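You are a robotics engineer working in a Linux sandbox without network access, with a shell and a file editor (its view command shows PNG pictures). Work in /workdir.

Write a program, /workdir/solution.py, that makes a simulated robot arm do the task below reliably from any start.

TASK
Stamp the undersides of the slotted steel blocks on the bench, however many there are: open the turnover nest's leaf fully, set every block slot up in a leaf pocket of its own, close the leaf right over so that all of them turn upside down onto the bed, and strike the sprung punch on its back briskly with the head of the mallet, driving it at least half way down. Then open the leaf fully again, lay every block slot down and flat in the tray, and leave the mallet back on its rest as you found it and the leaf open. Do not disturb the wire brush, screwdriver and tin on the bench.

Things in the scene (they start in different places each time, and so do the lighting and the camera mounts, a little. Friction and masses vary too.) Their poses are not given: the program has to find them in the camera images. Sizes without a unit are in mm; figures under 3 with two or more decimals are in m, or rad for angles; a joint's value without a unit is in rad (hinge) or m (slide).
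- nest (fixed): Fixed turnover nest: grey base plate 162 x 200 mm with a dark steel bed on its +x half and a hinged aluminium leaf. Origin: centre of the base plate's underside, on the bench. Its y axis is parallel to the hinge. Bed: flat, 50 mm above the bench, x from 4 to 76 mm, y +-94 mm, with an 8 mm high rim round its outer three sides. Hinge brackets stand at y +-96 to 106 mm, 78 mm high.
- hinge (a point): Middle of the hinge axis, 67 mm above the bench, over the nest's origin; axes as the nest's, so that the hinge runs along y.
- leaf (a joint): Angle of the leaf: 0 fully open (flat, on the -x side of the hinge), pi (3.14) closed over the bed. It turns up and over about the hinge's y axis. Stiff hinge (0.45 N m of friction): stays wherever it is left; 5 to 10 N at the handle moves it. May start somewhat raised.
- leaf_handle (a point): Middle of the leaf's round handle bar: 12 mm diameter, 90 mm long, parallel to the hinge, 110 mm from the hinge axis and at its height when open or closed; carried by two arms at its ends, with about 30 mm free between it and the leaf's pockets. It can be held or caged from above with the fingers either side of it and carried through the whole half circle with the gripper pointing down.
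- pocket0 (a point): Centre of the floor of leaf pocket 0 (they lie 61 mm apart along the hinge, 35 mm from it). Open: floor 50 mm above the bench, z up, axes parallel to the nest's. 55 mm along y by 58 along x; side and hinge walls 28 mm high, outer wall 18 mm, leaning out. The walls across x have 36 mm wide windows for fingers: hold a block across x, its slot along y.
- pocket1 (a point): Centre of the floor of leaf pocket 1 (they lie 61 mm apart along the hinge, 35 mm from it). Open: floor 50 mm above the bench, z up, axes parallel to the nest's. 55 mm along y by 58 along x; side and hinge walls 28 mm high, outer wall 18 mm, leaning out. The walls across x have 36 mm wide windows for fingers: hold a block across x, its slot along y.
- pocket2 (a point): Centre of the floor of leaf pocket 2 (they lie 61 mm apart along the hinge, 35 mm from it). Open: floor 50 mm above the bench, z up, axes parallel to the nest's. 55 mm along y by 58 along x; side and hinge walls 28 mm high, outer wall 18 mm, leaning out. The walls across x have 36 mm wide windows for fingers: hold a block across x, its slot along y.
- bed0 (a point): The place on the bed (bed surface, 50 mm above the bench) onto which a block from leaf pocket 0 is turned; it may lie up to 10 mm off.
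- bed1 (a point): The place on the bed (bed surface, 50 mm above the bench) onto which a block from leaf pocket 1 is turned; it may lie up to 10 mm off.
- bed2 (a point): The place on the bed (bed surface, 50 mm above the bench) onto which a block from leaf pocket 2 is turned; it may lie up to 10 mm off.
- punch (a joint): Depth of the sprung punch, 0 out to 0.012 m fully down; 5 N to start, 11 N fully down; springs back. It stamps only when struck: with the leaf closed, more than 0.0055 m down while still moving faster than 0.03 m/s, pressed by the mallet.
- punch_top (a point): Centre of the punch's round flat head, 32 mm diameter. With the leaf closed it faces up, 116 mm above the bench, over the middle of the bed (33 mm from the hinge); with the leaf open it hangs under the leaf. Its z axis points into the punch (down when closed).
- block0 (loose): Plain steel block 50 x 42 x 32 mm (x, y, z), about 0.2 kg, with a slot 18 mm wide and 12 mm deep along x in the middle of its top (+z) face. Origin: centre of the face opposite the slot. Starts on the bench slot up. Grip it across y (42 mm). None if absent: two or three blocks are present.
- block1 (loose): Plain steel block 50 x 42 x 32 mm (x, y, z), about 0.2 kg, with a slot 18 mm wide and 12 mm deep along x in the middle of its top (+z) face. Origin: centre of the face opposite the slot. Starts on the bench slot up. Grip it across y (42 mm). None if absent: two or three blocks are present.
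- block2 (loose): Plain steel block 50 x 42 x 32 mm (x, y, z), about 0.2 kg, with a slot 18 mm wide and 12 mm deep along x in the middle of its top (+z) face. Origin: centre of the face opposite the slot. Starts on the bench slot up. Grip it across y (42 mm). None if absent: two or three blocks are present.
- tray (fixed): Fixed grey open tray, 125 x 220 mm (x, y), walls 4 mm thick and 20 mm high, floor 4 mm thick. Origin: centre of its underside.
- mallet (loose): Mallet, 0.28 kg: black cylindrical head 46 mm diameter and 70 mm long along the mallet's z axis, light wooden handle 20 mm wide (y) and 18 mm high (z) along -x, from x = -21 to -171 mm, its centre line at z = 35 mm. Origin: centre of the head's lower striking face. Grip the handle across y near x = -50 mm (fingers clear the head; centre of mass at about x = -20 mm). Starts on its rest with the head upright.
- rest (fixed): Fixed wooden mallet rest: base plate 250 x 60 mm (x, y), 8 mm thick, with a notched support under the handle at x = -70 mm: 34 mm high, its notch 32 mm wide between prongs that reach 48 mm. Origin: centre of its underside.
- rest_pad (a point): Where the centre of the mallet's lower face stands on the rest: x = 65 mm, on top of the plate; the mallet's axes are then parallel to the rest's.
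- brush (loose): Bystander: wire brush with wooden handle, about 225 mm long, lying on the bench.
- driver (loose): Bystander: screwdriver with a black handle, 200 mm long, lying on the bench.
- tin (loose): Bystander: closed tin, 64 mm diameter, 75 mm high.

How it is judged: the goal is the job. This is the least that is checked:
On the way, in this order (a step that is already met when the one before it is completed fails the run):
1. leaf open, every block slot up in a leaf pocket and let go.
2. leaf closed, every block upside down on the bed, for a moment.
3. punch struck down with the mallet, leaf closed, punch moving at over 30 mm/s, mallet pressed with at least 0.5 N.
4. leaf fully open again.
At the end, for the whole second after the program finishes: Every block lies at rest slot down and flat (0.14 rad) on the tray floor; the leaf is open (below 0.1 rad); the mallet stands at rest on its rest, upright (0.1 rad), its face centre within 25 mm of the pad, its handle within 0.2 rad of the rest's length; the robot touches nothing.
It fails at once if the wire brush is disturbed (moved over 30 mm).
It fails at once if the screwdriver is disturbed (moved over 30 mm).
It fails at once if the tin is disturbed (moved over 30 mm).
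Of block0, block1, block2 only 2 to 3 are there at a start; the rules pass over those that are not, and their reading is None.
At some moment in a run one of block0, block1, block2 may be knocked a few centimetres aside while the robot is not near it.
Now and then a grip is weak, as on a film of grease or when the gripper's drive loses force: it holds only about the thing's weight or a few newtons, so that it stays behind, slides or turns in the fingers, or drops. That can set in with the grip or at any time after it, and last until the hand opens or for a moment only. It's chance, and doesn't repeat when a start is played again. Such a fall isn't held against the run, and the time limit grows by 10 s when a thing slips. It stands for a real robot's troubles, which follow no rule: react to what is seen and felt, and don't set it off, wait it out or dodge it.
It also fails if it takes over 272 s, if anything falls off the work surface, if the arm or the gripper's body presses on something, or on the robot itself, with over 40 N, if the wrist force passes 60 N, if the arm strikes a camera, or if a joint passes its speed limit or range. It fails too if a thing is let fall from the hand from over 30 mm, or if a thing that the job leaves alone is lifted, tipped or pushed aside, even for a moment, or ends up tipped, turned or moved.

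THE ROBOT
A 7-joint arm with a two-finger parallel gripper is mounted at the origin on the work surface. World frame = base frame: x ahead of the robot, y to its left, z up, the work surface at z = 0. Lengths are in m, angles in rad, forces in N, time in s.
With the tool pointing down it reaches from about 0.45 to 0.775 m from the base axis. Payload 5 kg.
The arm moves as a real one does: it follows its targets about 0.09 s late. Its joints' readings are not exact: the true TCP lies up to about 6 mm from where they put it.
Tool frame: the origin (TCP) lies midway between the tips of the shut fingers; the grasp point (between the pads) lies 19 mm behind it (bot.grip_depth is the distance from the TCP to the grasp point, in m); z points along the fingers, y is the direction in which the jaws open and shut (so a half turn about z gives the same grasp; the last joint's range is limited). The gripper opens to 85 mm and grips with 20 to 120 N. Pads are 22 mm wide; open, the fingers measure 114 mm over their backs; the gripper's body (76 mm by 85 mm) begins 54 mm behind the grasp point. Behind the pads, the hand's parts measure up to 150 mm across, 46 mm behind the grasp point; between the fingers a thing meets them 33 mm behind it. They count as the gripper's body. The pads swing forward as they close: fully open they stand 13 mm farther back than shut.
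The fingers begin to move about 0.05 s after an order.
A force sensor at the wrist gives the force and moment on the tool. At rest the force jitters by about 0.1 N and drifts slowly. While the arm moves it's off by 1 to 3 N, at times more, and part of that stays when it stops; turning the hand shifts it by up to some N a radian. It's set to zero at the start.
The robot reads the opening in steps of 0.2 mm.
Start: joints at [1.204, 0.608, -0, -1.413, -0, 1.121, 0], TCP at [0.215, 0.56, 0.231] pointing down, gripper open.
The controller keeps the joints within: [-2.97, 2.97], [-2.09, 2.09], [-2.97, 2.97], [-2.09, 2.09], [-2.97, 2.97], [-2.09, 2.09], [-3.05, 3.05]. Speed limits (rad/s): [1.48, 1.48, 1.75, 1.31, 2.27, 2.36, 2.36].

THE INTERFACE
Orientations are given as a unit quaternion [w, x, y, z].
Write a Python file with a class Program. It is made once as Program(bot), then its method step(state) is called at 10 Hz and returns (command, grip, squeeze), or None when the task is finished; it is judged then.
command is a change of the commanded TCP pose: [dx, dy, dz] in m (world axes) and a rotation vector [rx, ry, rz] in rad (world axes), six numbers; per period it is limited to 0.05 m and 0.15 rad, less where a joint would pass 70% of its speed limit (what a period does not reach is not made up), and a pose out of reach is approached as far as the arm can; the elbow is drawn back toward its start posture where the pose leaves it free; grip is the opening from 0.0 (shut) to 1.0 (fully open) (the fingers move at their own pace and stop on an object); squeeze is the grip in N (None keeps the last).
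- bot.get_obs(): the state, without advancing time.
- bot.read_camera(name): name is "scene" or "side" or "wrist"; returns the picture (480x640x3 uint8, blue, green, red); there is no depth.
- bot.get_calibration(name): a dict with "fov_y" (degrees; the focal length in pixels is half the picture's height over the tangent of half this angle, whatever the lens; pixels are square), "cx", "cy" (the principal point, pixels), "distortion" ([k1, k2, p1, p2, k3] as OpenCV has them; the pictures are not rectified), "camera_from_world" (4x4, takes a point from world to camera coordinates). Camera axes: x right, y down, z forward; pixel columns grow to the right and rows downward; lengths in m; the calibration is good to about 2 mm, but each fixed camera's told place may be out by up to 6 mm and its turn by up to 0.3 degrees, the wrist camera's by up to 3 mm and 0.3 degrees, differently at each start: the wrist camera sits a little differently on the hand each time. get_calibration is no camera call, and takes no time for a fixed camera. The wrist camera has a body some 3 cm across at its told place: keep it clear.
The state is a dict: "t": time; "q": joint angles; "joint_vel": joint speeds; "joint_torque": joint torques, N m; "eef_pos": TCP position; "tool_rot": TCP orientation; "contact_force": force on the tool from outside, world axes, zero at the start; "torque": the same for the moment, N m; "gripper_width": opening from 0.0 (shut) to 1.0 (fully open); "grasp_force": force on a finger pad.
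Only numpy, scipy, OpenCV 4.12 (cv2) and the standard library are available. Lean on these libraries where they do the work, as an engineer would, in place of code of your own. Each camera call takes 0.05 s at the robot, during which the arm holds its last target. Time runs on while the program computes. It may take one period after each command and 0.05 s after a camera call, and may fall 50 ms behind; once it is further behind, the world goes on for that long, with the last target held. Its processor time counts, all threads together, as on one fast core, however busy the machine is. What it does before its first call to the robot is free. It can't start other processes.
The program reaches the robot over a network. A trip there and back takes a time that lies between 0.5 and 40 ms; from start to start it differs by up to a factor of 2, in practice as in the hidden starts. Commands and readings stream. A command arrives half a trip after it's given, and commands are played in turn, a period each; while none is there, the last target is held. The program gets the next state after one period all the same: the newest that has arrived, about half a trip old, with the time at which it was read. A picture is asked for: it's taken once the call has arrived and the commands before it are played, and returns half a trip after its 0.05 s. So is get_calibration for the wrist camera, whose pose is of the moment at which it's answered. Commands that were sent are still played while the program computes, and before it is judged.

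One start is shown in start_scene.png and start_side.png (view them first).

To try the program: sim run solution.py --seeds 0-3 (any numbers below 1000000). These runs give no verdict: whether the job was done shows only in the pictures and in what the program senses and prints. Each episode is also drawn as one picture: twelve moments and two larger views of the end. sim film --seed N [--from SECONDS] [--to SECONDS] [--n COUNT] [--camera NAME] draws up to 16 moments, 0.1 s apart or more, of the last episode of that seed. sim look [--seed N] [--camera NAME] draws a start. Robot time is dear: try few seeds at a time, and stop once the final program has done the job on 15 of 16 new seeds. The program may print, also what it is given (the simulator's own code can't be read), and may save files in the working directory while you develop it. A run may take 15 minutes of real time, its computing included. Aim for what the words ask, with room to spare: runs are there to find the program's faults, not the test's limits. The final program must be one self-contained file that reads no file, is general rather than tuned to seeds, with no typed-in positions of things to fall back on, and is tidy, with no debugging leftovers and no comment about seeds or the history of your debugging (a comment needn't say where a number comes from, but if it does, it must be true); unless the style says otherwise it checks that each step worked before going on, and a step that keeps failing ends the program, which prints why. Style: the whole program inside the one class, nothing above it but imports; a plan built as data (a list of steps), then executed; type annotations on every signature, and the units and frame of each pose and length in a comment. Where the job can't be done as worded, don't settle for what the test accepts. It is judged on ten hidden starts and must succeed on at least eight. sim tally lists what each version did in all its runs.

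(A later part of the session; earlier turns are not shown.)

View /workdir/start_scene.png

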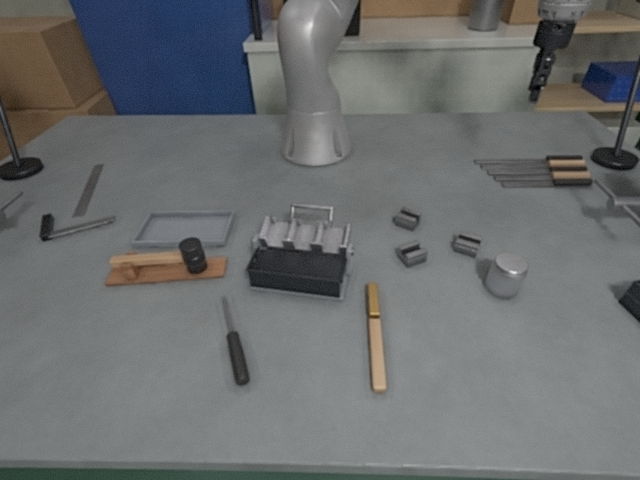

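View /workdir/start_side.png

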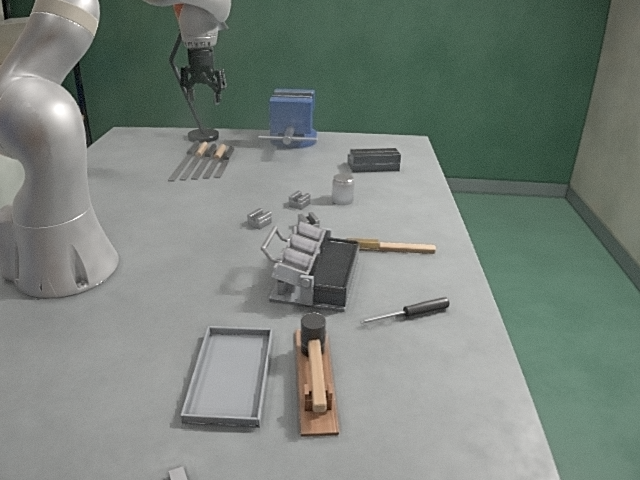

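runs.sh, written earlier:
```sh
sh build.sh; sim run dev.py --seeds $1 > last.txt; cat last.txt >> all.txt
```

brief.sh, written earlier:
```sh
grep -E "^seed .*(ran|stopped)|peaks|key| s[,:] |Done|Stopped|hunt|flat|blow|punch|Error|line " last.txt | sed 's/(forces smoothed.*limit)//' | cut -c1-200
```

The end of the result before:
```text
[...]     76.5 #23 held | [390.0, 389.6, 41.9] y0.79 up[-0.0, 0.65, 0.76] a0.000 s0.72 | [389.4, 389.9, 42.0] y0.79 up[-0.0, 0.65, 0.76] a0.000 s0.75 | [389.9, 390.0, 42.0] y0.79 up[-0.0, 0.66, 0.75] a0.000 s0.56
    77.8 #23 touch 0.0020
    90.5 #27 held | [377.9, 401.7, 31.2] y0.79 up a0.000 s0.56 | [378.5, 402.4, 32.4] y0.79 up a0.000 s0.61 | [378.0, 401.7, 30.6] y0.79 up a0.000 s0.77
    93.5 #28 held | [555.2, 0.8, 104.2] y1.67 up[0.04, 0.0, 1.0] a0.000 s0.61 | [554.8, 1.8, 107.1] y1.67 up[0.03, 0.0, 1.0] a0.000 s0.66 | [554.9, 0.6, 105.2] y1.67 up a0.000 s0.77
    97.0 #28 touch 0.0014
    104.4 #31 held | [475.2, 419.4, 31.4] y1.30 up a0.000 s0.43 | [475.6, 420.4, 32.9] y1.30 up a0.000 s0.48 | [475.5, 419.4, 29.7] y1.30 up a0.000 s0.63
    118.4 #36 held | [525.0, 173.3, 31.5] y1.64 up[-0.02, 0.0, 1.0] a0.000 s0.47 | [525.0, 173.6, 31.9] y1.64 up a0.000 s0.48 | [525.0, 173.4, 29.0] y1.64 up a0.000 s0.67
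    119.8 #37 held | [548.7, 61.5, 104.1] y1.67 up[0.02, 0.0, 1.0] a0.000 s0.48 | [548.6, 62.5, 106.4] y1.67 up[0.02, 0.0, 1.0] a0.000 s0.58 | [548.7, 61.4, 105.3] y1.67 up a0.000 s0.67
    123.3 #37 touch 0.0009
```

```bash
cd /workdir; python3 lg.py 68646 66 68.5 | cut -c1-130; python3 ov.py 68646 23,24,25 1; cat > t6.py <<'E'
from off import *
P=mk(); V=[]
for key in ('57205','89482','59950','94259','42018','68646','76896'):
    shots,log,notes=pickle.load(open(f'data/r_{key}.pkl','rb'))
    nz=[t[0][0][2,3] for k,n,t in notes if n=='nest'][0]; ih=None
    for k,n,t in notes:
        if n=='held' and t[0][3]==['block']:
            T=tool(shots[k][3]); e=t[-1][0].copy()
            if abs(e[2,2])<.999: continue
            if e[2,3]<.035 or .075<e[2,3]<.085:
                if e[2,3]<.0285: e[2,3]+=nz
                ih=np.linalg.inv(T)@e
            if ih is None or np.linalg.norm(t[0][0][:3,3]-t[-1][0][:3,3])>.007: continue
            P.mount_error=shots[k][4]; V.append((view(P,shots[k]),T,T@ih))
print(len(V))
for hx,hy,hz,sw in [(25,21,16,9),(24.8,20.8,16,9.1),(24.5,20.5,15.8,9.2)]:
    m=(P.make_shape(4,[(-hx,hx,-hy,hy,-hz,4),*[(-hx,hx,sw*s,hy*s,4,hz) for s in (-1,1)]]),); o=[]
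    for v,T,p in V:
        pads=T@P.frame((0,0,-.012)); a=P.fit(P.Thing(m,p),[v],(0,.001,.003,0,.05,0,0),(12,7,4,2),about=pads); b=P.fit(a,[v],(.003,.001,.003,0,.05,0,0),(12,7,4,2),about=pads)
        o.append([a.score,b.score-a.score,1e3*(a.pose[2,3]-p[2,3]),1e3*(b.pose[2,3]-p[2,3]),1e3*(b.pose[:3,3]-p[:3,3])@T[:3,0],a.pose[2,0]])
    o=np.array(o); print(hx,'mean',o.mean(0),'\n min',o.min(0),'\n max',o.max(0))
E
OMP_NUM_THREADS=1 python3 t6.py
```

View /workdir/pics/t.png

```text
66.04 [433.  125.1 200.1] [432.5 124.4 200. ] F [-1.3 -1.  -0.3] M [-5.8  5.4  1.1] w85.1 g0.0
66.14 [432.5 124.5 200.1] [434.5 124.3 192.6] F [-0.4  0.1 -0.2] M [-0.6  0.3  1.2] w85.1 g0.0
66.89 [433.1 124.5 198.2] [438.5 124.1 177.9] F [-0.3  0.2  1.3] M [ 1.2  1.7 -0.8] w80.6 g0.0
66.99 [435.5 124.4 189.7] [444.6 123.7 155.9] F [-0.3  0.6  1. ] M [-1.1  0.   0.1] w67.1 g0.0
67.09 [440.  124.3 174. ] [450.6 123.4 133.8] F [ 0.5 -0.4  1.4] M [-2.5  1.   0.9] w53.7 g0.0
67.19 [445.7 124.  152.7] [456.7 123.1 111.7] F [0.4 0.6 0.6] M [0.3 0.  1.2] w53.1 g0.0
67.29 [451.7 123.6 130.6] [462.7 122.8  89.6] F [-0.7 -0.  -0.1] M [ 0.6 -2.3 -0.5] w53.1 g0.0
67.39 [457.7 123.3 108.6] [468.8 122.4  67.6] F [-0.2 -0.   1.4] M [-2.1 -1.7 -0.3] w53.1 g0.0
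67.49 [463.7 123.   86.5] [472.8 122.2  52.9] F [-0.2  0.8 -0. ] M [-0.2 -0.4  0.9] w53.1 g0.0
67.59 [469.1 122.6  66.3] [474.8 122.1  45.5] F [ 0.1 -0.6 -1.7] M [-2.5 -0.1  0.3] w53.1 g0.0
67.69 [472.9 122.4  52.7] [474.8 122.1  45.5] F [ 4.9  6.8 12.7] M [ 117.4 -108.7   23.8] w53.1 g6.7
67.79 [475.6 123.3  46.9] [475.6 123.3  46.9] F [11.5 17.6  8.7] M [ 343.1 -240.8   62.9] w53.1 g10.0
67.89 [475.3 123.9  46. ] [475.6 123.3  46.9] F [-10.6  37.8  -3.6] M [810.1 205.9  57.3] w57.5 g16.7
67.99 [474.4 124.5  45.6] [475.6 123.3  49.6] F [-6.  33.2  0.1] M [701.1 122.6  56.1] w59.8 g14.2
68.09 [474.6 124.3  46.3] [475.6 123.3  54.9] F [-0.3 28.  -1.5] M [569.7 -32.   66.9] w60.0 g11.0
68.19 [475.4 123.5  49.5] [475.6 123.3  62.9] F [ 5.1  9.4 -1.1] M [190.9 -96.3  31.2] w60.0 g4.3
68.29 [474.8 122.3  55.1] [475.5 123.2  70.9] F [ 0.1 -0.4 -0.6] M [-3.3  2.3  1. ] w60.0 g0.0
68.39 [474.8 122.1  62.7] [475.5 123.2  78.9] F [-0.3 -0.  -0.1] M [ 0.6 -0.5  0. ] w60.0 g0.0
68.49 [474.8 122.1  70.7] [475.5 123.2  84.3] F [-0.3  0.5  0. ] M [1.  1.1 1. ] w60.0 g0.0
63
25 mean [ 0.5559  0.0584 -0.5804  0.0537  0.4041  0.0004] 
 min [ 0.3377 -0.03   -4.6159 -7.5668 -1.8143 -0.0761] 
 max [0.7829 0.2048 2.7966 3.584  1.9112 0.0507]
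24.8 mean [ 0.5415  0.076  -0.6075  0.6948  0.8027 -0.0054] 
 min [ 0.3727 -0.0417 -5.6586 -6.8625 -1.3412 -0.0746] 
 max [0.7729 0.2153 2.5149 3.3725 2.2127 0.0505]
24.5 mean [ 0.5279  0.0978 -0.4022  1.833   1.5011 -0.0166] 
 min [ 0.3554  0.0049 -3.8658 -5.1693 -0.3853 -0.0578] 
 max [0.7791 0.257  2.4706 4.2113 3.099  0.04  ]
```

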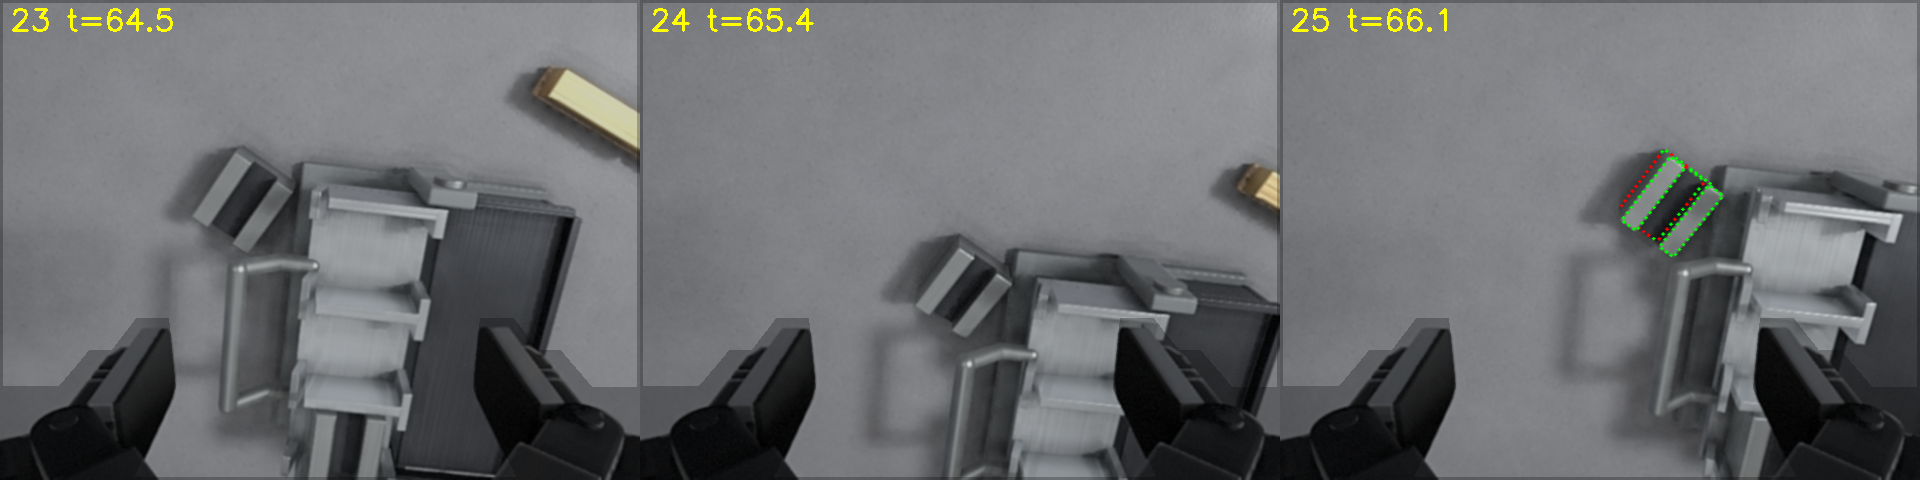

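```bash
cd /workdir; python3 - <<'E'
from ed import *
f='b_models.py'
sub(f,"hiders=[(-114, -106, -45, 45, 63, 71)], hinged=True)","hiders=[(-114, -106, -50, 50, 63, 71),\n                    *[(-106, -71, 41 * s, 50 * s, 44, 62) for s in sides]], hinged=True)")
sub(f,'''"""Least distance (m) from the hand at a world TCP pose to the things and the bench."""''','''"""Least distance (m) from the hand to the things and the bench as it comes along its
        own axis to the world TCP pose `tool`."""''')
sub(f,"        points = self.apply(tool, np.vstack([points, points * (1, -1, 1)]))\n","        points = self.apply(tool, np.vstack([points * (1, side, 1) - (0, 0, back)\n                                             for side in (-1, 1) for back in (0, 0.025, 0.05)]))\n")
f='e_task.py'
sub(f,"yield from self.move(grasp @ self.frame((0, 0, -0.035)))","yield from self.move(*(grasp @ self.frame((0, 0, -back)) for back in (0.1, 0.035)))")
sub(f,"return replace(fits[0], doubtful=True)","return replace(fits[0], doubtful=fits[0].score < 0.6)")
between(f,"    def see_load","    def hand_for",'''    def see_load(self) -> None:
        """Measures how the carried thing sits in the hand.

        A slide toward the tips is easy to see. A turn or a shift across the pads is not, so it
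        is believed only if it is large and fits clearly better.
        """
        view, tool = self.look(), self.tool()
        pads, reaches = tool @ self.frame((0, 0, -0.012)), (12, 7, 4, 2)

        def refit(slide: float, turn: float, spread: Sequence[float]) -> "Program.Thing":
            slip = pads @ self.frame((0, 0, slide), (0, turn, 0)) @ np.linalg.inv(pads)
            return self.fit(replace(self.load.thing, pose=slip @ tool @ self.load.in_hand), [view],
                            spread, reaches, about=pads)

        slides, planar = (0, 0.006, 0.012, 0.018), (0.003, 0.001, 0.003, 0, 0.05, 0, 0)
        slid = self.ranked([refit(slide, 0, (0, 0.001, 0.003, 0, 0, 0, 0)) for slide in slides])[0]
        turned = self.fit(slid, [view], planar, reaches, about=pads)
        if turned.score < self.SEEN + 0.05:
            turned = self.ranked([refit(slide, turn, planar) for slide in slides[:3]
                                  for turn in np.arange(-0.9, 1, 0.15)])[0]
        self.note("held", [slid, turned, replace(slid, pose=tool @ self.load.in_hand)])
        change = np.linalg.inv(slid.pose) @ turned.pose
        large = abs((turned.pose - slid.pose)[:3, 3] @ tool[:3, 0]) > 0.004 \\
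            or np.linalg.norm(self.turn_between(np.eye(4), change)) > 0.1
        if max(slid.score, turned.score) < self.SEEN - 0.07:
            raise self.Fault("the thing in the hand can't be made out")
        seen = turned if large and turned.score > slid.score + 0.1 else slid
        self.load.in_hand = np.linalg.inv(tool) @ seen.pose

''')
E
cat > inject.txt <<'E'
up=lambda s: s.target[2,3]>0.108 and s.load.source[2,3]>.05 and s.turned
n=lambda s,k: s.load.thing is s.blocks[k]
INJECT=[lambda s,l,t: up(s) and n(s,0) and t[1]*np.sign(s.tray.pose[1,1])<0.155, lambda s,l,t: up(s) and n(s,1) and l[1]<-0.05]
KEEP=lambda n: 'mallet' not in n and 'punch' not in n
E
sh runs.sh 10,11; sh brief.sh
cat > inject.txt <<'E'
up=lambda s: s.target[2,3]>0.14
INJECT=[lambda s,l,t: up(s) and l[1]>-0.19+0.06*(s.key%2), lambda s,l,t: up(s) and s.state['t']>62 and l[1]>-0.004 and s.state['contact_force'][2]>0]
KEEP=lambda n: 'mallet' in n or 'punch' in n or n=='close the leaf'
E
cp last.txt last1.txt; sh runs.sh 12,13; sh brief.sh
```

```text
seed 10: stopped at 107.29 s: the force at the wrist passed 60 N (107.29 s, 5.33 s of it while the program computed)
  peaks : {'wrist_N': 66.87, 'joint_speed': 0.58}
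    key 79648
    60 s: the leaf met a block; moving the blocks back.
    100.6 s: INJECT at [-0.014 -0.155  0.118]
    101 s, 'lay block 0 in the tray': the thing slipped out of the fingers.
    105.0 #24 hunt | [530.1, -192.6, 13.9] y-1.56 up[0.0, 0.0, -1.0] a0.000 s0.63 | [609.2, -354.2, 17.1] y-1.51 up a0.000 s0.28 | [595.2, -182.7, 17.4] y0.01 up[0.0, 0.0, -1.0] a0.000 s0.27
seed 11: stopped at 143.54 s: the arm or the gripper's body pressed on something with over 40 N (gripper body on mallet_c0) (143.54 s, 7.96 s of it while the program computed)
  peaks : {'wrist_N': 37.74, 'joint_speed': 0.7}
    key 50916
    76 s: the leaf met a block; moving the blocks back.
    120 s, 'lay block 0 in the tray': the grip doesn't hold.
    127.3 s: INJECT at [ 0.01  -0.167  0.118]
    128 s, 'lay block 0 in the tray': the thing slipped out of the fingers.
    131.8 #32 hunt | [571.2, -225.5, 23.7] y-2.13 up a0.000 s0.50 | [575.9, -228.0, 20.4] y0.98 up[0.0, 1.0, 0.0] a0.000 s0.47 | [571.4, -225.0, 25.9] y-2.15 up[0.0, 0.0, -1.0] a0.000 s0.42
    131.8 #32 hunt tilted | [569.5, -222.6, 26.3] y1.04 up[0.08, -0.99, -0.15] a0.000 s0.52 | [567.7, -224.7, 27.6] y1.01 up[-0.04, -0.99, -0.14] a0.000 s0.51 | [567.7, -224.5, 34.6] y0.99 up[-0.03, -
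    143 s, 'lay block 0 in the tray': the grip doesn't hold.
seed 12: ran (59.94 s, 19.27 s of it while the program computed)
  peaks : {'wrist_N': 24.39, 'joint_speed': 0.54}
    key 27778
    29.7 s: INJECT at [ 0.066 -0.183  0.143]
    30 s, 'strike the punch': the thing slipped out of the fingers.
    34.3 #12 hunt | [588.4, 34.4, 93.0] y-2.13 up[0.16, 0.0, 0.99] a0.000 s0.20 | [651.4, 46.8, 14.8] y-2.58 up[0.16, 0.0, 0.99] a0.000 s0.12 | [699.1, -142.4, -6.1] y1.20 up a0.000 s0.22
    34.3 #12 hunt tilted | [664.7, -126.0, -10.5] y1.41 up[-0.05, 0.08, 1.0] a0.000 s0.21 | [669.0, -100.1, 9.0] y1.38 up[0.36, 0.13, 0.92] a0.000 s0.21 | [653.7, -118.5, 8.7] y1.36 up[0.28, 0.54, 0.7
    34 s, 'strike the punch': it can't be found.
    43.4 #15 hunt | [654.9, 41.7, 4.2] y-2.47 up[0.16, 0.0, 0.99] a0.000 s0.20 | [588.7, 34.1, 86.6] y-2.13 up[0.16, 0.0, 0.99] a0.000 s0.22 | [699.0, -142.2, -5.7] y1.20 up a0.000 s0.22
    43.4 #15 hunt tilted | [663.5, -128.7, -15.3] y1.42 up[-0.06, 0.09, 0.99] a0.000 s0.22 | [664.7, -125.4, -9.6] y1.42 up[-0.03, 0.07, 1.0] a0.000 s0.22 | [669.0, -115.0, 14.3] y1.35 up[0.23, 0.03, 
    43 s, 'strike the punch': it can't be found.
    52.4 #18 hunt | [588.3, 34.2, 93.2] y-2.14 up[0.16, 0.0, 0.99] a0.000 s0.16 | [654.1, 45.0, 5.9] y-2.62 up[0.16, 0.0, 0.99] a0.000 s0.14 | [699.0, -142.2, -6.3] y1.20 up a0.000 s0.23
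    52.4 #18 hunt tilted | [663.5, -127.8, -11.7] y1.41 up[-0.06, 0.09, 0.99] a0.000 s0.22 | [652.8, -116.3, 12.0] y1.37 up[0.29, 0.53, 0.8] a0.000 s0.21 | [651.9, -90.0, 75.9] y1.35 up[0.2, 0.41, 0.8
    52 s, 'strike the punch': it can't be found.
    Stopped: 'strike the punch' failed 4 times; last, it can't be found.
seed 13: ran (60.11 s, 18.96 s of it while the program computed)
  peaks : {'wrist_N': 32.98, 'joint_speed': 0.54}
    key 78248
    30.1 s: INJECT at [ 0.038 -0.189  0.146]
    31 s, 'strike the punch': the thing slipped out of the fingers.
    34.7 #12 hunt | [629.7, 28.2, 96.2] y-1.02 up a0.000 s0.20 | [619.7, 22.2, 91.7] y-2.62 up[0.16, 0.0, 0.99] a0.000 s0.19 | [673.6, 43.5, 9.2] y-2.86 up[0.16, 0.0, 0.99] a0.000 s0.11
    34.7 #12 hunt tilted | [633.1, -3.6, 39.2] y1.87 up[0.62, -0.18, 0.76] a0.000 s0.21 | [632.9, -5.0, 37.7] y1.84 up[0.6, -0.16, 0.79] a0.000 s0.19 | [632.8, -6.0, 36.2] y1.58 up[0.6, -0.03, 0.8] a0
    35 s, 'strike the punch': it can't be found.
    43.6 #15 hunt | [619.8, 23.4, 91.0] y-2.64 up[0.16, 0.0, 0.99] a0.000 s0.21 | [629.6, 28.0, 95.7] y-1.02 up a0.000 s0.20 | [673.2, 42.7, 9.5] y-2.85 up[0.16, 0.0, 0.99] a0.000 s0.09
    43.6 #15 hunt tilted | [643.1, -9.9, 18.0] y1.53 up[0.58, -0.1, 0.81] a0.000 s0.21 | [634.0, -1.2, 43.2] y1.90 up[0.67, -0.2, 0.72] a0.000 s0.22 | [633.0, -3.2, 38.0] y1.93 up[0.62, -0.2, 0.76] a0
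    44 s, 'strike the punch': it can't be found.
    52.7 #18 hunt | [629.6, 28.2, 96.7] y-1.02 up a0.000 s0.18 | [619.9, 22.3, 90.4] y-2.62 up[0.16, 0.0, 0.99] a0.000 s0.17 | [671.6, 44.5, 14.2] y-2.93 up[0.16, 0.0, 0.99] a0.000 s0.11
    52.7 #18 hunt tilted | [633.0, -3.0, 38.1] y1.93 up[0.63, -0.2, 0.75] a0.000 s0.21 | [633.2, -5.0, 36.9] y1.85 up[0.59, -0.16, 0.79] a0.000 s0.19 | [642.1, -7.1, 34.8] y1.55 up[0.59, -0.12, 0.8] a
    53 s, 'strike the punch': it can't be found.
    Stopped: 'strike the punch' failed 4 times; last, it can't be found.
```

```bash
cd /workdir; ls; wc -l src/*.py; cat src/a_head.py src/b_models.py
```

```bash
cd /workdir; cat src/c_vision.py
```

```bash
cd /workdir; cat src/d_motion.py src/e_task.py
```

```bash
cd /workdir; cat src/f_blocks.py src/g_mallet.py; cat devtail.py runs.sh brief.sh inject.txt; sim tally
```

```text
all.txt
brief.sh
build.sh
data
dev.py
devtail.py
ed.py
ev.py
flip2.py
flip2d.py
inject.txt
last.txt
last1.txt
lg.py
off.py
ov.py
pics
probe0.py
probe1.py
probe2.py
runs.sh
show.py
src
start_scene.png
start_side.png
t1.py
t2.py
t3.py
t4.py
t5.py
t6.py
tri.py
  111 src/a_head.py
  131 src/b_models.py
  263 src/c_vision.py
  129 src/d_motion.py
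  447 src/e_task.py
  188 src/f_blocks.py
   97 src/g_mallet.py
 1366 total
import itertools
from dataclasses import dataclass, replace
from operator import attrgetter
from typing import Any, Callable, Generator, NamedTuple, Optional, Sequence

import cv2
import numpy as np
from scipy.interpolate import interp1d
from scipy.ndimage import maximum_filter, uniform_filter1d
from scipy.optimize import least_squares, linear_sum_assignment
from scipy.spatial.transform import Rotation


class Program:
    """Stamps the undersides of the slotted blocks with the turnover nest and the mallet.

    Things are found by fitting edge models to the wrist camera's pictures. The job is a list
    of steps (see make_plan), each an action and a check that is made afterwards.

    Lengths are in m, angles in rad, forces in N and times in s unless a comment says mm.
    A pose is a 4x4 matrix that takes points from a thing's own frame to the world frame.
    """

    class Shape(NamedTuple):
        """A rigid edge model; all in m in the frame of its thing."""
        points: np.ndarray    # (n, 3) samples on the edges
        tangents: np.ndarray  # (n, 3) unit direction of the edge at each sample
        radii: np.ndarray     # (n,) signed radius where the edge is a rod's outline, else 0
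        boxes: np.ndarray     # (m, 2, 3) low and high corners of the solids that hide edges
        hinged: bool = False  # turns with the leaf

    @dataclass
    class Thing:
        """An edge model at a pose."""
        shapes: tuple
        pose: np.ndarray      # world from thing, m
        angle: float = 0.0    # leaf angle, rad
        score: float = 0.0    # share of its edges in sight that the pictures show, 0 to 1
        evidence: float = 0.0  # number of edge samples shown beyond what chance gives
        doubtful: bool = False  # found after a fall, so to be approached by feel

    class View(NamedTuple):
        """An undistorted wrist picture."""
        image: np.ndarray     # float BGR, scaled to a standard brightness
        field: np.ndarray     # edge strength and doubled edge angle per pixel
        clear: np.ndarray     # 1 where the fingers don't hide the scene
        matrix: np.ndarray    # 3x4, world (m) to pixels
        eye: np.ndarray       # camera centre, world, m

    class Step(NamedTuple):
        """One line of the plan: `action(*args)` is done, then `check(*args)`."""
        name: str
        action: Callable
        check: Optional[Callable] = None
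        args: tuple = ()
        check_first: bool = False  # the action is done only if the check fails

    @dataclass
    class Load:
        """A thing that is carried."""
        thing: "Program.Thing"  # its pose follows the hand
        in_hand: np.ndarray   # tool from thing, m
        source: np.ndarray    # world pose at which it was picked up, m

    class Fault(Exception):
        """A step went wrong and may be tried again."""

    Motion = Generator[tuple, None, Any]  # yields one command per period

    PERIOD = 0.1              # s
    ATTEMPTS = 4              # tries of a step before the program gives up
    FULL_OPENING = 0.085      # m
    HINGE_Z = 0.067           # hinge axis over the nest's origin, m
    HANDLE = (-0.11, 0, 0.067)    # middle of the open leaf's handle, nest frame, m
    PUNCH = (0.033, 0, 0.116)     # top of the punch with the leaf closed, nest frame, m
    POCKET_X = -0.035         # pocket centres, nest frame, m
    POCKET_PITCH = 0.061      # along the nest's y, m
    DECK_Z = 0.05             # pocket floors and bed, nest frame, m
    TRAY_FLOOR = 0.004        # tray frame, m
    BLOCK_HALF = np.array([0.025, 0.021, 0.016])  # block frame, m
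    SLOT_DOWN = np.pi * np.array([1, 1, 0]) / np.sqrt(2)  # turn: slot down and along y, rad
    SEEN = 0.42               # least score of a block or mallet that counts as found
    SLIDE = (0.004, 0.004, 0, 0, 0, 0.1, 0)      # spread (see fit) of a thing lying level
    SETTLE = (0.004, 0.004, 0.002, 0, 0, 0.1, 0)  # the same, its height not quite known
    TUMBLE = (0.004, 0.004, 0.004, 0.1, 0.1, 0.1, 0)  # spread of a thing lying any way
    CELL = 0.0025             # cell of the search maps, m

    def __init__(self, bot: Any) -> None:
        cv2.setNumThreads(1)
        self.models = self.make_models()
        self.bot = bot
        self.state = bot.get_obs()
        self.target = self.tool()             # commanded TCP pose, world
        self.opening = self.FULL_OPENING      # commanded, m
        self.squeeze = 40.0                   # N
        self.held_width = 0.0                 # of the thing in the fingers, m; 0 if none
        self.mount_error = np.zeros(3)        # told minus true camera place, tool frame, m
        self.load: Optional[Program.Load] = None
        self.unsure = False                   # after a fault things may lie anywhere
        self.turned = False                   # the leaf has turned the blocks over
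        self.nest = self.tray = self.mallet = self.rest = self.tin = None  # Things
        self.blocks: list[Program.Thing] = []
        self.pocket_ys: list[float] = []      # of each block's pocket, nest frame, m
        self.free_spot = np.zeros(2)          # an empty place on the bench, world x, y; m
        self.job = self.run_job()

    def step(self, state: dict) -> Optional[tuple]:
        """Returns the next period's command, or None when the program is finished."""
        self.state = state
        return next(self.job, None)

    # ------------------------------------------------------------------ geometry and models

    @staticmethod
    def frame(position: Sequence[float] = (0, 0, 0),
              rotvec: Sequence[float] = (0, 0, 0)) -> np.ndarray:
        """Pose from a position (m) and a rotation vector (rad), both in the parent frame."""
        pose = np.eye(4)
        pose[:3, :3] = cv2.Rodrigues(np.asarray(rotvec, float))[0]
        pose[:3, 3] = position
        return pose

    @staticmethod
    def apply(pose: np.ndarray, points: Any) -> np.ndarray:
        """Points (m) of a pose's own frame in its parent frame."""
        return np.asarray(points) @ pose[:3, :3].T + pose[:3, 3]

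    @staticmethod
    def yaw_of(pose: np.ndarray) -> float:
        """Heading of a pose's x axis in its parent frame, rad."""
        return float(np.arctan2(pose[1, 0], pose[0, 0]))

    def make_shape(self, step: float, boxes: Sequence, rods: Sequence = (), discs: Sequence = (),
                   hiders: Sequence = (), hinged: bool = False) -> Shape:
        """Samples edges every `step`. All arguments are in mm in the thing's frame.

        boxes, hiders: (x0, x1, y0, y1, z0, z1); hiders only hide edges and have none.
        rods: (start, end, radius). discs: level circles (x, y, z, radius).
        """
        solids = np.sort(np.reshape(np.array([*boxes, *hiders], float), (-1, 3, 2)))
        solids = solids.transpose(0, 2, 1)
        signs = np.array(list(itertools.product((-1, 1), repeat=2)))
        rows = []
        for (low, high), axis in itertools.product(solids[:len(boxes)], range(3)):
            across = [k for k in range(3) if k != axis]
            count = max(1, round((high - low)[axis] / step))
            for sign, share in itertools.product(signs, (np.arange(count) + 0.5) / count):
                point = low + share * (high - low)
                point[across] = np.where(sign > 0, high[across], low[across])
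                around = np.tile(point, (4, 1))
                around[:, across] += 0.3 * signs
                inside = (around[:, None] > solids[:, 0]) & (around[:, None] < solids[:, 1])
                if inside.all(2).any(1).sum() % 2:  # a real corner, not a flush joint
                    rows.append([*point, *np.eye(3)[axis], 0])
        for start, end, radius in rods:
            span = np.subtract(end, start)
            count = round(np.linalg.norm(span) / step)
            for share, side in itertools.product((np.arange(count) + 0.5) / count, (-1, 1)):
                rows.append([*(start + share * span), *span / np.linalg.norm(span), side * radius])
        for x, y, z, radius in discs:
            for a in np.linspace(0, 2 * np.pi, round(2 * np.pi * radius / step), endpoint=False):
                rows.append([x + radius * np.cos(a), y + radius * np.sin(a), z,
                             -np.sin(a), np.cos(a), 0, 0])
        table = np.array(rows)
        return self.Shape(table[:, :3] / 1000, table[:, 3:6], table[:, 6] / 1000, solids / 1000,
                          hinged)

    def make_models(self) -> dict[str, tuple]:
        """Edge models, written in mm, each in its thing's frame (the leaf: nest frame, open).

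        A block's frame has its origin at the middle of the block; the pads' is the tool frame;
        the rest's is that of the mallet standing on it.
        """
        sides = (-1, 1)
        piers = [(y0 * s, y1 * s) for y0, y1 in ((18, 43), (79, 94)) for s in sides]
        base = self.make_shape(8, [
            (-81, 81, -100, 100, 0, 5), (4, 76, -94, 94, 5, 50), (76, 80.5, -94, 94, 5, 58),
            *[(4, 76, 94 * s, 99 * s, 5, 58) for s in sides],
            *[(-12, 12, 96 * s, 106 * s, 5, 78) for s in sides]])
        leaf = self.make_shape(6, [
            (-71, -3.5, -94, 94, 42, 50),
            *[(-64.5, -6, y0 * s, y1 * s, 50, 78) for y0, y1 in ((27.5, 33.5), (88.5, 94))
              for s in sides],
            *[(-6, -2, *pier, 50, 78) for pier in piers],
            *[(-73.5, -69, *pier, 66, 67) for pier in piers]],
            rods=[((-110, -42, 67), (-110, 42, 67), 6)], discs=[(-33, 0, 18, 16)],
            hiders=[(-114, -106, -50, 50, 63, 71),
                    *[(-106, -71, 41 * s, 50 * s, 44, 62) for s in sides]], hinged=True)
        block = self.make_shape(4, [  # a little undersize, as its edges are chamfered
            (-24.5, 24.5, -20.5, 20.5, -15.8, 4),
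            *[(-24.5, 24.5, 9.2 * s, 20.5 * s, 4, 15.8) for s in sides]])
        tray = self.make_shape(10, [
            (-58.5, 58.5, -106, 106, 0, 4),
            *[(58.5 * s, 62.5 * s, -110, 110, 0, 20) for s in sides],
            *[(-58.5, 58.5, 106 * s, 110 * s, 0, 20) for s in sides]])
        mallet = self.make_shape(5, [(-171, -23, -10, 10, 26, 44)], [((0, 0, 2), (0, 0, 68), 22.7)],
                                 [(0, 0, 69.5, 22.4)] * 3,
                                 [(-20, 20, -10, 10, 0, 69), (-15, 15, -16, 16, 0, 69)])
        tin = self.make_shape(4, [], discs=[(0, 0, 75, 32)], hiders=[(-32, 32, -32, 32, 0, 70)])
        rest = self.make_shape(8, [(-190, 60, -30, 30, -8, 0)])
        pads = self.make_shape(1, [], hiders=[(-11, 11, -9, 9, -100, -90)], rods=[
            (np.multiply(start, (1, s, 1)), np.multiply(end, (1, s, 1)), 0) for s in sides
            for start, end in (((-6, 42.5, -13), (6, 42.5, -13)), ((9, 43, -13), (9, 48, -13)),
                               ((-11, 42.5, -20), (-11, 42.5, -34)), ((11, 49, -20), (11, 49, -48)),
                               ((11, 44, -50.5), (11, 48, -50.5)))])
        return {"nest": (base, leaf), "base": (base,), "block": (block,), "tray": (tray,),
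                "mallet": (mallet,), "rest": (mallet, rest), "tin": (tin,), "pads": (pads,)}

    def leaf_turn(self, angle: float) -> np.ndarray:
        """Takes points of the open leaf to where they are at `angle`; nest frame, m."""
        return self.frame((0, 0, self.HINGE_Z), (0, angle, 0)) @ self.frame((0, 0, -self.HINGE_Z))

    def clearance(self, points: np.ndarray, things: Sequence[Thing]) -> np.ndarray:
        """Distance (m) from each world point to the bench and the things; negative inside them."""
        least = points[:, 2] - self.nest.pose[2, 3]
        for shape, pose in itertools.chain(*map(self.parts, things)):
            local = np.ascontiguousarray(self.apply(np.linalg.inv(pose), points).T)
            for low, high in shape.boxes[..., None]:
                least = np.minimum(least, np.maximum(low - local, local - high).max(0))
        return least

    def hand_clearance(self, tool: np.ndarray, opening: float, things: Sequence[Thing]) -> float:
        """Least distance (m) from the hand to the things and the bench as it comes along its
        own axis to the world TCP pose `tool`."""
        half, tip = opening / 2, -self.pad_retreat(opening)
        spans = (  # x, y and z in the tool frame, m: pads, finger backs, links, body, camera
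            ((-0.011, 0.011), (half, half + 0.0075), (tip - 0.036, tip - 0.001)),
            ((-0.008, 0.008), (half + 0.008, half + 0.0145), (tip - 0.036, tip - 0.014)),
            ((-0.016, 0.016), (half + 0.005, half + 0.031), (-0.085, tip - 0.04)),
            ((-0.038, 0.038), (0, 0.043), (-0.15, -0.073)),
            ((0.06, 0.092), (0, 0.016), (-0.16, -0.127)))
        points = np.array([point for span in spans for point in itertools.product(
            *(np.linspace(*ends, count) for ends, count in zip(span, (5, 3, 6))))])
        points = self.apply(tool, np.vstack([points * (1, side, 1) - (0, 0, back)
                                             for side in (-1, 1) for back in (0, 0.025, 0.05)]))
        return float(self.clearance(points, things).min())

    def parts(self, thing: Thing) -> list[tuple[Shape, np.ndarray]]:
        """A thing's shapes, each with its world pose."""
        return [(shape, thing.pose @ self.leaf_turn(thing.angle) if shape.hinged else thing.pose)
                for shape in thing.shapes]
```

```text
    # ------------------------------------------------------------------ vision

    def make_view(self, picture: np.ndarray, calibration: dict, tool: np.ndarray,
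                  opening: float) -> View:
        """Prepares a wrist picture; `tool` is the TCP's world pose, `opening` in m."""
        focal = picture.shape[0] / 2 / np.tan(np.radians(calibration["fov_y"]) / 2)
        lens = np.array([[focal, 0, calibration["cx"]], [0, focal, calibration["cy"]], [0, 0, 1]])
        image = cv2.undistort(picture, lens, np.asarray(calibration["distortion"]))
        image = cv2.GaussianBlur(image.astype(np.float32), (0, 0), 0.8)
        image *= 128 / max(float(np.median(image[::8, ::8])), 40)
        camera = calibration["camera_from_world"] @ self.frame(tool[:3, :3] @ self.mount_error)
        matrix = lens @ camera[:3]
        clear = np.zeros(picture.shape[:2], np.uint8)
        clear[3:-3, 3:-3] = 1
        half, tip = opening / 2 + 0.0005, 0.001 - self.pad_retreat(opening)
        for side in (-1, 1):  # the pad and the links behind it, tool frame, m
            for spans in (((-0.011, 0.011), (half, half + 0.009), (tip - 0.04, tip)),
                          ((-0.014, 0.016), (half + 0.001, 0.07), (-0.085, tip - 0.04)),
                          ((-0.008, 0.008), (half + 0.004, half + 0.017), (tip - 0.04, tip - 0.012))):
                corners = np.array(list(itertools.product(*spans))) * (1, side, 1)
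                pixels = self.project(matrix, self.apply(tool, corners))
                cv2.fillConvexPoly(clear, cv2.convexHull(pixels.astype(np.int32)), 0)
        return self.View(image, self.edge_field(image), clear, matrix, np.linalg.inv(camera)[:3, 3])

    @staticmethod
    def pad_retreat(opening: float) -> float:
        """How far the finger tips stand behind the TCP at an opening, both in m."""
        return float(np.interp(opening, (0, 0.02, 0.042, 0.06, 0.085),
                               (0, 0.0008, 0.003, 0.006, 0.013)))

    @staticmethod
    def project(matrix: np.ndarray, points: np.ndarray) -> np.ndarray:
        """Pixels of world points (m)."""
        scaled = points @ matrix[:, :3].T + matrix[:, 3]
        return scaled[..., :2] / scaled[..., 2:]

    @staticmethod
    def edge_field(image: np.ndarray) -> np.ndarray:
        """Per pixel (cos, sin) of twice the gradient's angle, fading to 0 where edges are faint."""
        dx = cv2.Sobel(image, cv2.CV_32F, 1, 0, scale=1 / 8)
        dy = cv2.Sobel(image, cv2.CV_32F, 0, 1, scale=1 / 8)
        mean = np.full((1, 3), 1 / 3, np.float32)
        xx, yy, xy = (cv2.transform(product, mean) for product in (dx * dx, dy * dy, dx * dy))
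        total = xx + yy + 9.0
        return cv2.merge([(xx - yy) / total, 2 * xy / total])

    def visible_edges(self, thing: Thing, view: View,
                      others: Sequence[Thing] = ()) -> tuple[np.ndarray, ...]:
        """Edge samples in sight: world points (m), pixels, pixel normals, and which are hinged."""
        points, tangents, hinged = [], [], []
        for shape, pose in self.parts(thing):
            axis, along = self.apply(pose, shape.points), shape.tangents @ pose[:3, :3].T
            outward = np.cross(along, axis - view.eye)
            outward /= np.linalg.norm(outward, axis=1, keepdims=True) + 1e-9
            points.append(axis + outward * shape.radii[:, None])
            tangents.append(along)
            hinged.append(np.full(len(axis), shape.hinged))
        points, tangents, hinged = map(np.concatenate, (points, tangents, hinged))
        pixels = self.project(view.matrix, points)
        along = self.project(view.matrix, points + 0.001 * tangents) - pixels
        length = np.linalg.norm(along, axis=1) + 1e-9
        keep = (self.sample(view.clear, pixels[None])[0] > 0) & (length > 0.45 * length.max())
        for shape, pose in itertools.chain(*map(self.parts, (thing, *others))):
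            inverse = np.linalg.inv(pose)
            start = self.apply(inverse, points[keep])
            ray = self.apply(inverse, view.eye) - start + 1e-12
            walls = shape.boxes + np.array([[0.0002], [-0.0002]])
            low, high = ((walls[None, :, k] - start[:, None]) / ray[:, None] for k in (0, 1))
            enter, leave = np.minimum(low, high).max(2), np.maximum(low, high).min(2)
            keep[keep] = ~(leave > np.maximum(enter, 0)).any(1)
        normals = along[:, ::-1] * (-1, 1) / length[:, None]
        return points[keep], pixels[keep], normals[keep], hinged[keep]

    @staticmethod
    def sample(image: np.ndarray, pixels: np.ndarray) -> np.ndarray:
        """An image's values at a (rows, columns, 2) array of pixels; 0 outside it."""
        return cv2.remap(image, pixels.astype(np.float32), None, cv2.INTER_LINEAR)

    def edge_support(self, view: View, pixels: np.ndarray, normals: np.ndarray) -> np.ndarray:
        """Per sample, -1 to 1: whether the picture has an edge there that runs the right way."""
        if not len(pixels):
            return np.zeros(0)
        field = self.sample(view.field, pixels[None])[0]
        return (field[:, 0] * (normals[:, 0] ** 2 - normals[:, 1] ** 2)
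                + field[:, 1] * 2 * normals[:, 0] * normals[:, 1])

    def scored(self, thing: Thing, views: Sequence[View], others: Sequence[Thing] = ()) -> Thing:
        """The thing with its score and evidence; `others` may hide parts of it."""
        total, count, facing = 0.0, 0, 0
        for view in views:
            facing += int(self.sample(view.clear, self.project(view.matrix, thing.pose[None, None, :3, 3]))[0, 0])
            _, pixels, normals, _ = self.visible_edges(thing, view, others)
            if len(pixels):
                offset, weight = self.match_edges(view, pixels, normals, 2)
                total += (np.maximum(self.edge_support(view, pixels, normals), 0)
                          * np.exp(-(offset / 1.5) ** 2) * (weight > 0)).sum()
                count += len(pixels)
        count = max(count, 0.25 * max(facing, 1) * sum(len(shape.points) for shape in thing.shapes))
        return replace(thing, score=total / count, evidence=total - 0.3 * count)

    def match_edges(self, view: View, pixels: np.ndarray, normals: np.ndarray,
                    reach: float) -> tuple[np.ndarray, np.ndarray]:
        """Offset (pixels along the normal) and weight of the likeliest edge near each sample."""
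        offsets = np.arange(-reach - 1, reach + 1.1, 0.5)
        line = pixels[:, None] + offsets[None, :, None] * normals[:, None]
        along = normals[:, None, ::-1] * (-1, 1)
        profile = sum(self.sample(view.image, line + k * along) for k in (-1.5, 0, 1.5)) / 3
        slope = np.sqrt(((profile[:, 2:] - profile[:, :-2]) ** 2).mean(2))
        before, middle, after = slope[:, :-2], slope[:, 1:-1], slope[:, 2:]
        strength = np.where((middle > before) & (middle >= after) & (middle > 1.5),
                            middle / (middle + 8), 0)
        best = (np.arange(len(pixels)),
                (strength * np.exp(-0.8 * (offsets[2:-2] / reach) ** 2)).argmax(1))
        bend = np.minimum((before - 2 * middle + after)[best], -1e-6)
        shift = np.clip(0.25 * (before - after)[best] / bend, -0.25, 0.25)
        return offsets[2:-2][best[1]] + shift, strength[best]

    def fit(self, thing: Thing, views: Sequence[View], spread: Sequence[float],
            reaches: Sequence[float] = (5, 3, 2), others: Sequence[Thing] = (),
            about: Optional[np.ndarray] = None) -> Thing:
        """Pulls a thing onto the pictures' edges, searching `reaches` pixels in turn.

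        spread: how far it may be off along (m) and around (rad) the axes of the world pose
        `about` (by default the world's axes at the thing's origin) and in the leaf angle (rad);
        0 holds that coordinate.
        """
        spread = np.asarray(spread, float)
        free = np.flatnonzero(spread)
        first, total = thing, np.zeros(7)
        about = self.frame(thing.pose[:3, 3]) if about is None else about
        axes = about[:3, :3]

        def residuals(step: np.ndarray, slopes: np.ndarray, errors: np.ndarray) -> np.ndarray:
            return np.r_[slopes @ step - errors, step + total[free] / spread[free]]

        def jacobian(step: np.ndarray, slopes: np.ndarray, errors: np.ndarray) -> np.ndarray:
            return np.vstack([slopes, np.eye(len(step))])

        for reach in reaches:
            slopes, errors = [], []
            hinge = self.apply(thing.pose, (0, 0, self.HINGE_Z))
            for view in views:
                points, pixels, normals, hinged = self.visible_edges(thing, view, others)
                if len(points) < 6:
                    continue
                offset, weight = self.match_edges(view, pixels, normals, reach)
                depth = points @ view.matrix[2, :3] + view.matrix[2, 3]
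                pull = (normals @ view.matrix[:2, :3] - (normals * pixels).sum(1)[:, None]
                        * view.matrix[2, :3]) / depth[:, None]
                swing = np.cross(points - hinge, pull) @ thing.pose[:3, 1] * hinged
                rows = np.c_[pull @ axes, np.cross(points - about[:3, 3], pull) @ axes, swing]
                weight = 3 * weight / reach
                slopes.append((rows * spread)[:, free] * weight[:, None])
                errors.append(offset * weight)
            if not slopes:
                break
            step = least_squares(residuals, np.zeros(len(free)), jacobian, loss="cauchy",
                                 args=(np.vstack(slopes), np.concatenate(errors)), max_nfev=6).x
            total[free] += step * spread[free]
            pose = about @ self.frame(total[:3], total[3:6]) @ np.linalg.inv(about) @ first.pose
            thing = replace(first, pose=pose, angle=first.angle + total[6])
        return self.scored(thing, views, others)

    def search(self, template: Thing, views: Sequence[View], centre: Sequence[float],
               half_size: Sequence[float], yaws: np.ndarray, count: int) -> list[Thing]:
        """The `count` best places for a thing, found by sliding its level edges over the scene.

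        template: the thing over the world's origin, at its height and tilt. It is turned by
        `yaws` (rad) and moved within `half_size` of `centre` (world x, y; m).
        """
        overhead = self.View(*views[0][:2], np.ones((9, 9), np.uint8),
                             np.array([[1.0, 0, 0, 4], [0, -1, 0, 4], [0, 0, 0, 1]]),
                             np.array([0, 0, 0.6]))
        points, _, normals, _ = self.visible_edges(template, overhead)
        levels, level_of, members = np.unique(np.round(points[:, 2], 3), return_inverse=True,
                                              return_counts=True)
        used = np.flatnonzero(members[level_of] >= 10)
        used = used[::max(1, len(used) // 70)]
        margin = int(np.abs(np.linalg.norm(points[:, :2], axis=1)).max() / self.CELL) + 2
        inner = 2 * np.round(np.asarray(half_size) / self.CELL).astype(int) + 1
        corner = np.asarray(centre[:2]) - (inner // 2 + margin) * self.CELL
        maps = {level: self.plan_field(views, corner, inner + 2 * margin, levels[level])
                for level in set(level_of[used])}
        doubled = -2 * np.arctan2(normals[:, 1], normals[:, 0])
        best = np.full(inner[::-1], -np.inf, np.float32)
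        best_yaw = np.zeros(inner[::-1])
        for yaw in yaws:
            cells = np.round(self.apply(self.frame(rotvec=(0, 0, yaw)), points)[:, :2]
                             / self.CELL).astype(int) + margin
            bins = np.round((doubled + 2 * yaw) / (2 * np.pi) * 16).astype(int) % 16
            votes = np.zeros_like(best)
            for k in used:
                x, y = cells[k]
                votes += maps[level_of[k]][bins[k], y:y + inner[1], x:x + inner[0]]
            best_yaw[votes > best] = yaw
            best = np.maximum(best, votes)
        peaks = np.argwhere(best == maximum_filter(best, 7))
        peaks = peaks[np.argsort(-best[tuple(peaks.T)])[:count]]
        return [replace(template, score=float(best[y, x]) / len(used), pose=self.frame(
            (*(corner + (np.array([x, y]) + margin) * self.CELL), 0),
            (0, 0, best_yaw[y, x])) @ template.pose) for y, x in peaks]

    def search_tilted(self, last: Thing, views: Sequence[View], turns: Sequence[np.ndarray],
                      grid: np.ndarray) -> list[Thing]:
        """For each of the `turns` (world rotation vectors, rad) of a thing's `last` pose, the
        place among `grid` (world points, m) where the pictures support it best; best first."""
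        shrink, pad = 3, 120  # pixels per cell; cells round the picture
        centre, prepared = grid.mean(0), []
        for view in views:
            maps = np.array([cv2.dilate(support, np.ones((4, 4)))[1::shrink, 1::shrink]
                             for support in self.by_direction(view.field * view.clear[..., None])])
            maps = np.maximum(maps, 0) ** 2
            cells = np.clip(self.project(view.matrix, grid) // shrink, 0, maps.shape[:0:-1])
            low, cells = cells.min(0).astype(int), (cells - cells.min(0)).astype(int)
            size = cells.max(0) + 1
            prepared.append((view._replace(clear=np.ones_like(view.clear)),
                             np.pad(maps, ((0, 0), (pad, pad), (pad, pad))), low + pad, size,
                             cells[:, 1] * size[0] + cells[:, 0]))
        places = []
        for turn in turns:
            pose = self.frame(centre, turn)
            pose[:3, :3] = pose[:3, :3] @ last.pose[:3, :3]
            votes = np.zeros(len(grid), np.float32)
            for view, maps, low, (width, height), index in prepared:
                _, pixels, normals, _ = self.visible_edges(replace(last, pose=pose), view)
                shifts = np.round((pixels - self.project(view.matrix, centre)) / shrink)
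                bins = np.round(np.arctan2(normals[:, 1], normals[:, 0]) * 16 / np.pi) % 16
                tally = np.zeros((height, width), np.float32)
                for (x, y), k in zip(np.clip(shifts, 1 - pad, pad - 1).astype(int) + low,
                                     bins.astype(int)):
                    tally += maps[k, y:y + height, x:x + width]
                votes += tally.ravel()[index] - 0.3 * len(bins)
            pose[:3, 3] = grid[votes.argmax()]
            places.append(replace(last, pose=pose, evidence=float(votes.max())))
        return self.ranked(places)

    def plan_field(self, views: Sequence[View], corner: np.ndarray, size: np.ndarray,
                   height: float) -> np.ndarray:
        """Edge support for 16 directions on the level plane at `height` (world, m).

        The map has `size` cells along x and y, the first at `corner` (world x, y; m).
        """
        fine = self.CELL / 2
        origin = corner - fine / 2
        plane = np.array([[fine, 0, origin[0]], [0, fine, origin[1]], [0, 0, height], [0, 0, 1]])
        total, seen = 0.0, 0.0
        for view in views:
            warp = (view.matrix @ plane, tuple(int(n) for n in 2 * size))
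            flags = cv2.INTER_LINEAR | cv2.WARP_INVERSE_MAP
            clear = cv2.erode(cv2.warpPerspective(view.clear, *warp, flags=flags), None)
            field = self.edge_field(cv2.warpPerspective(view.image, *warp, flags=flags))
            total, seen = total + field * clear[..., None], seen + clear.astype(np.float32)
        field = cv2.resize(total / np.maximum(seen, 1)[..., None], tuple(int(n) for n in size),
                           interpolation=cv2.INTER_AREA)
        return self.by_direction(field)

    @staticmethod
    def by_direction(field: np.ndarray) -> np.ndarray:
        """An edge field as 16 maps of the support for one direction of the normal each."""
        angles = np.arange(16, dtype=np.float32) * np.float32(2 * np.pi / 16)
        return np.cos(angles)[:, None, None] * field[..., 0] \
            + np.sin(angles)[:, None, None] * field[..., 1]
```

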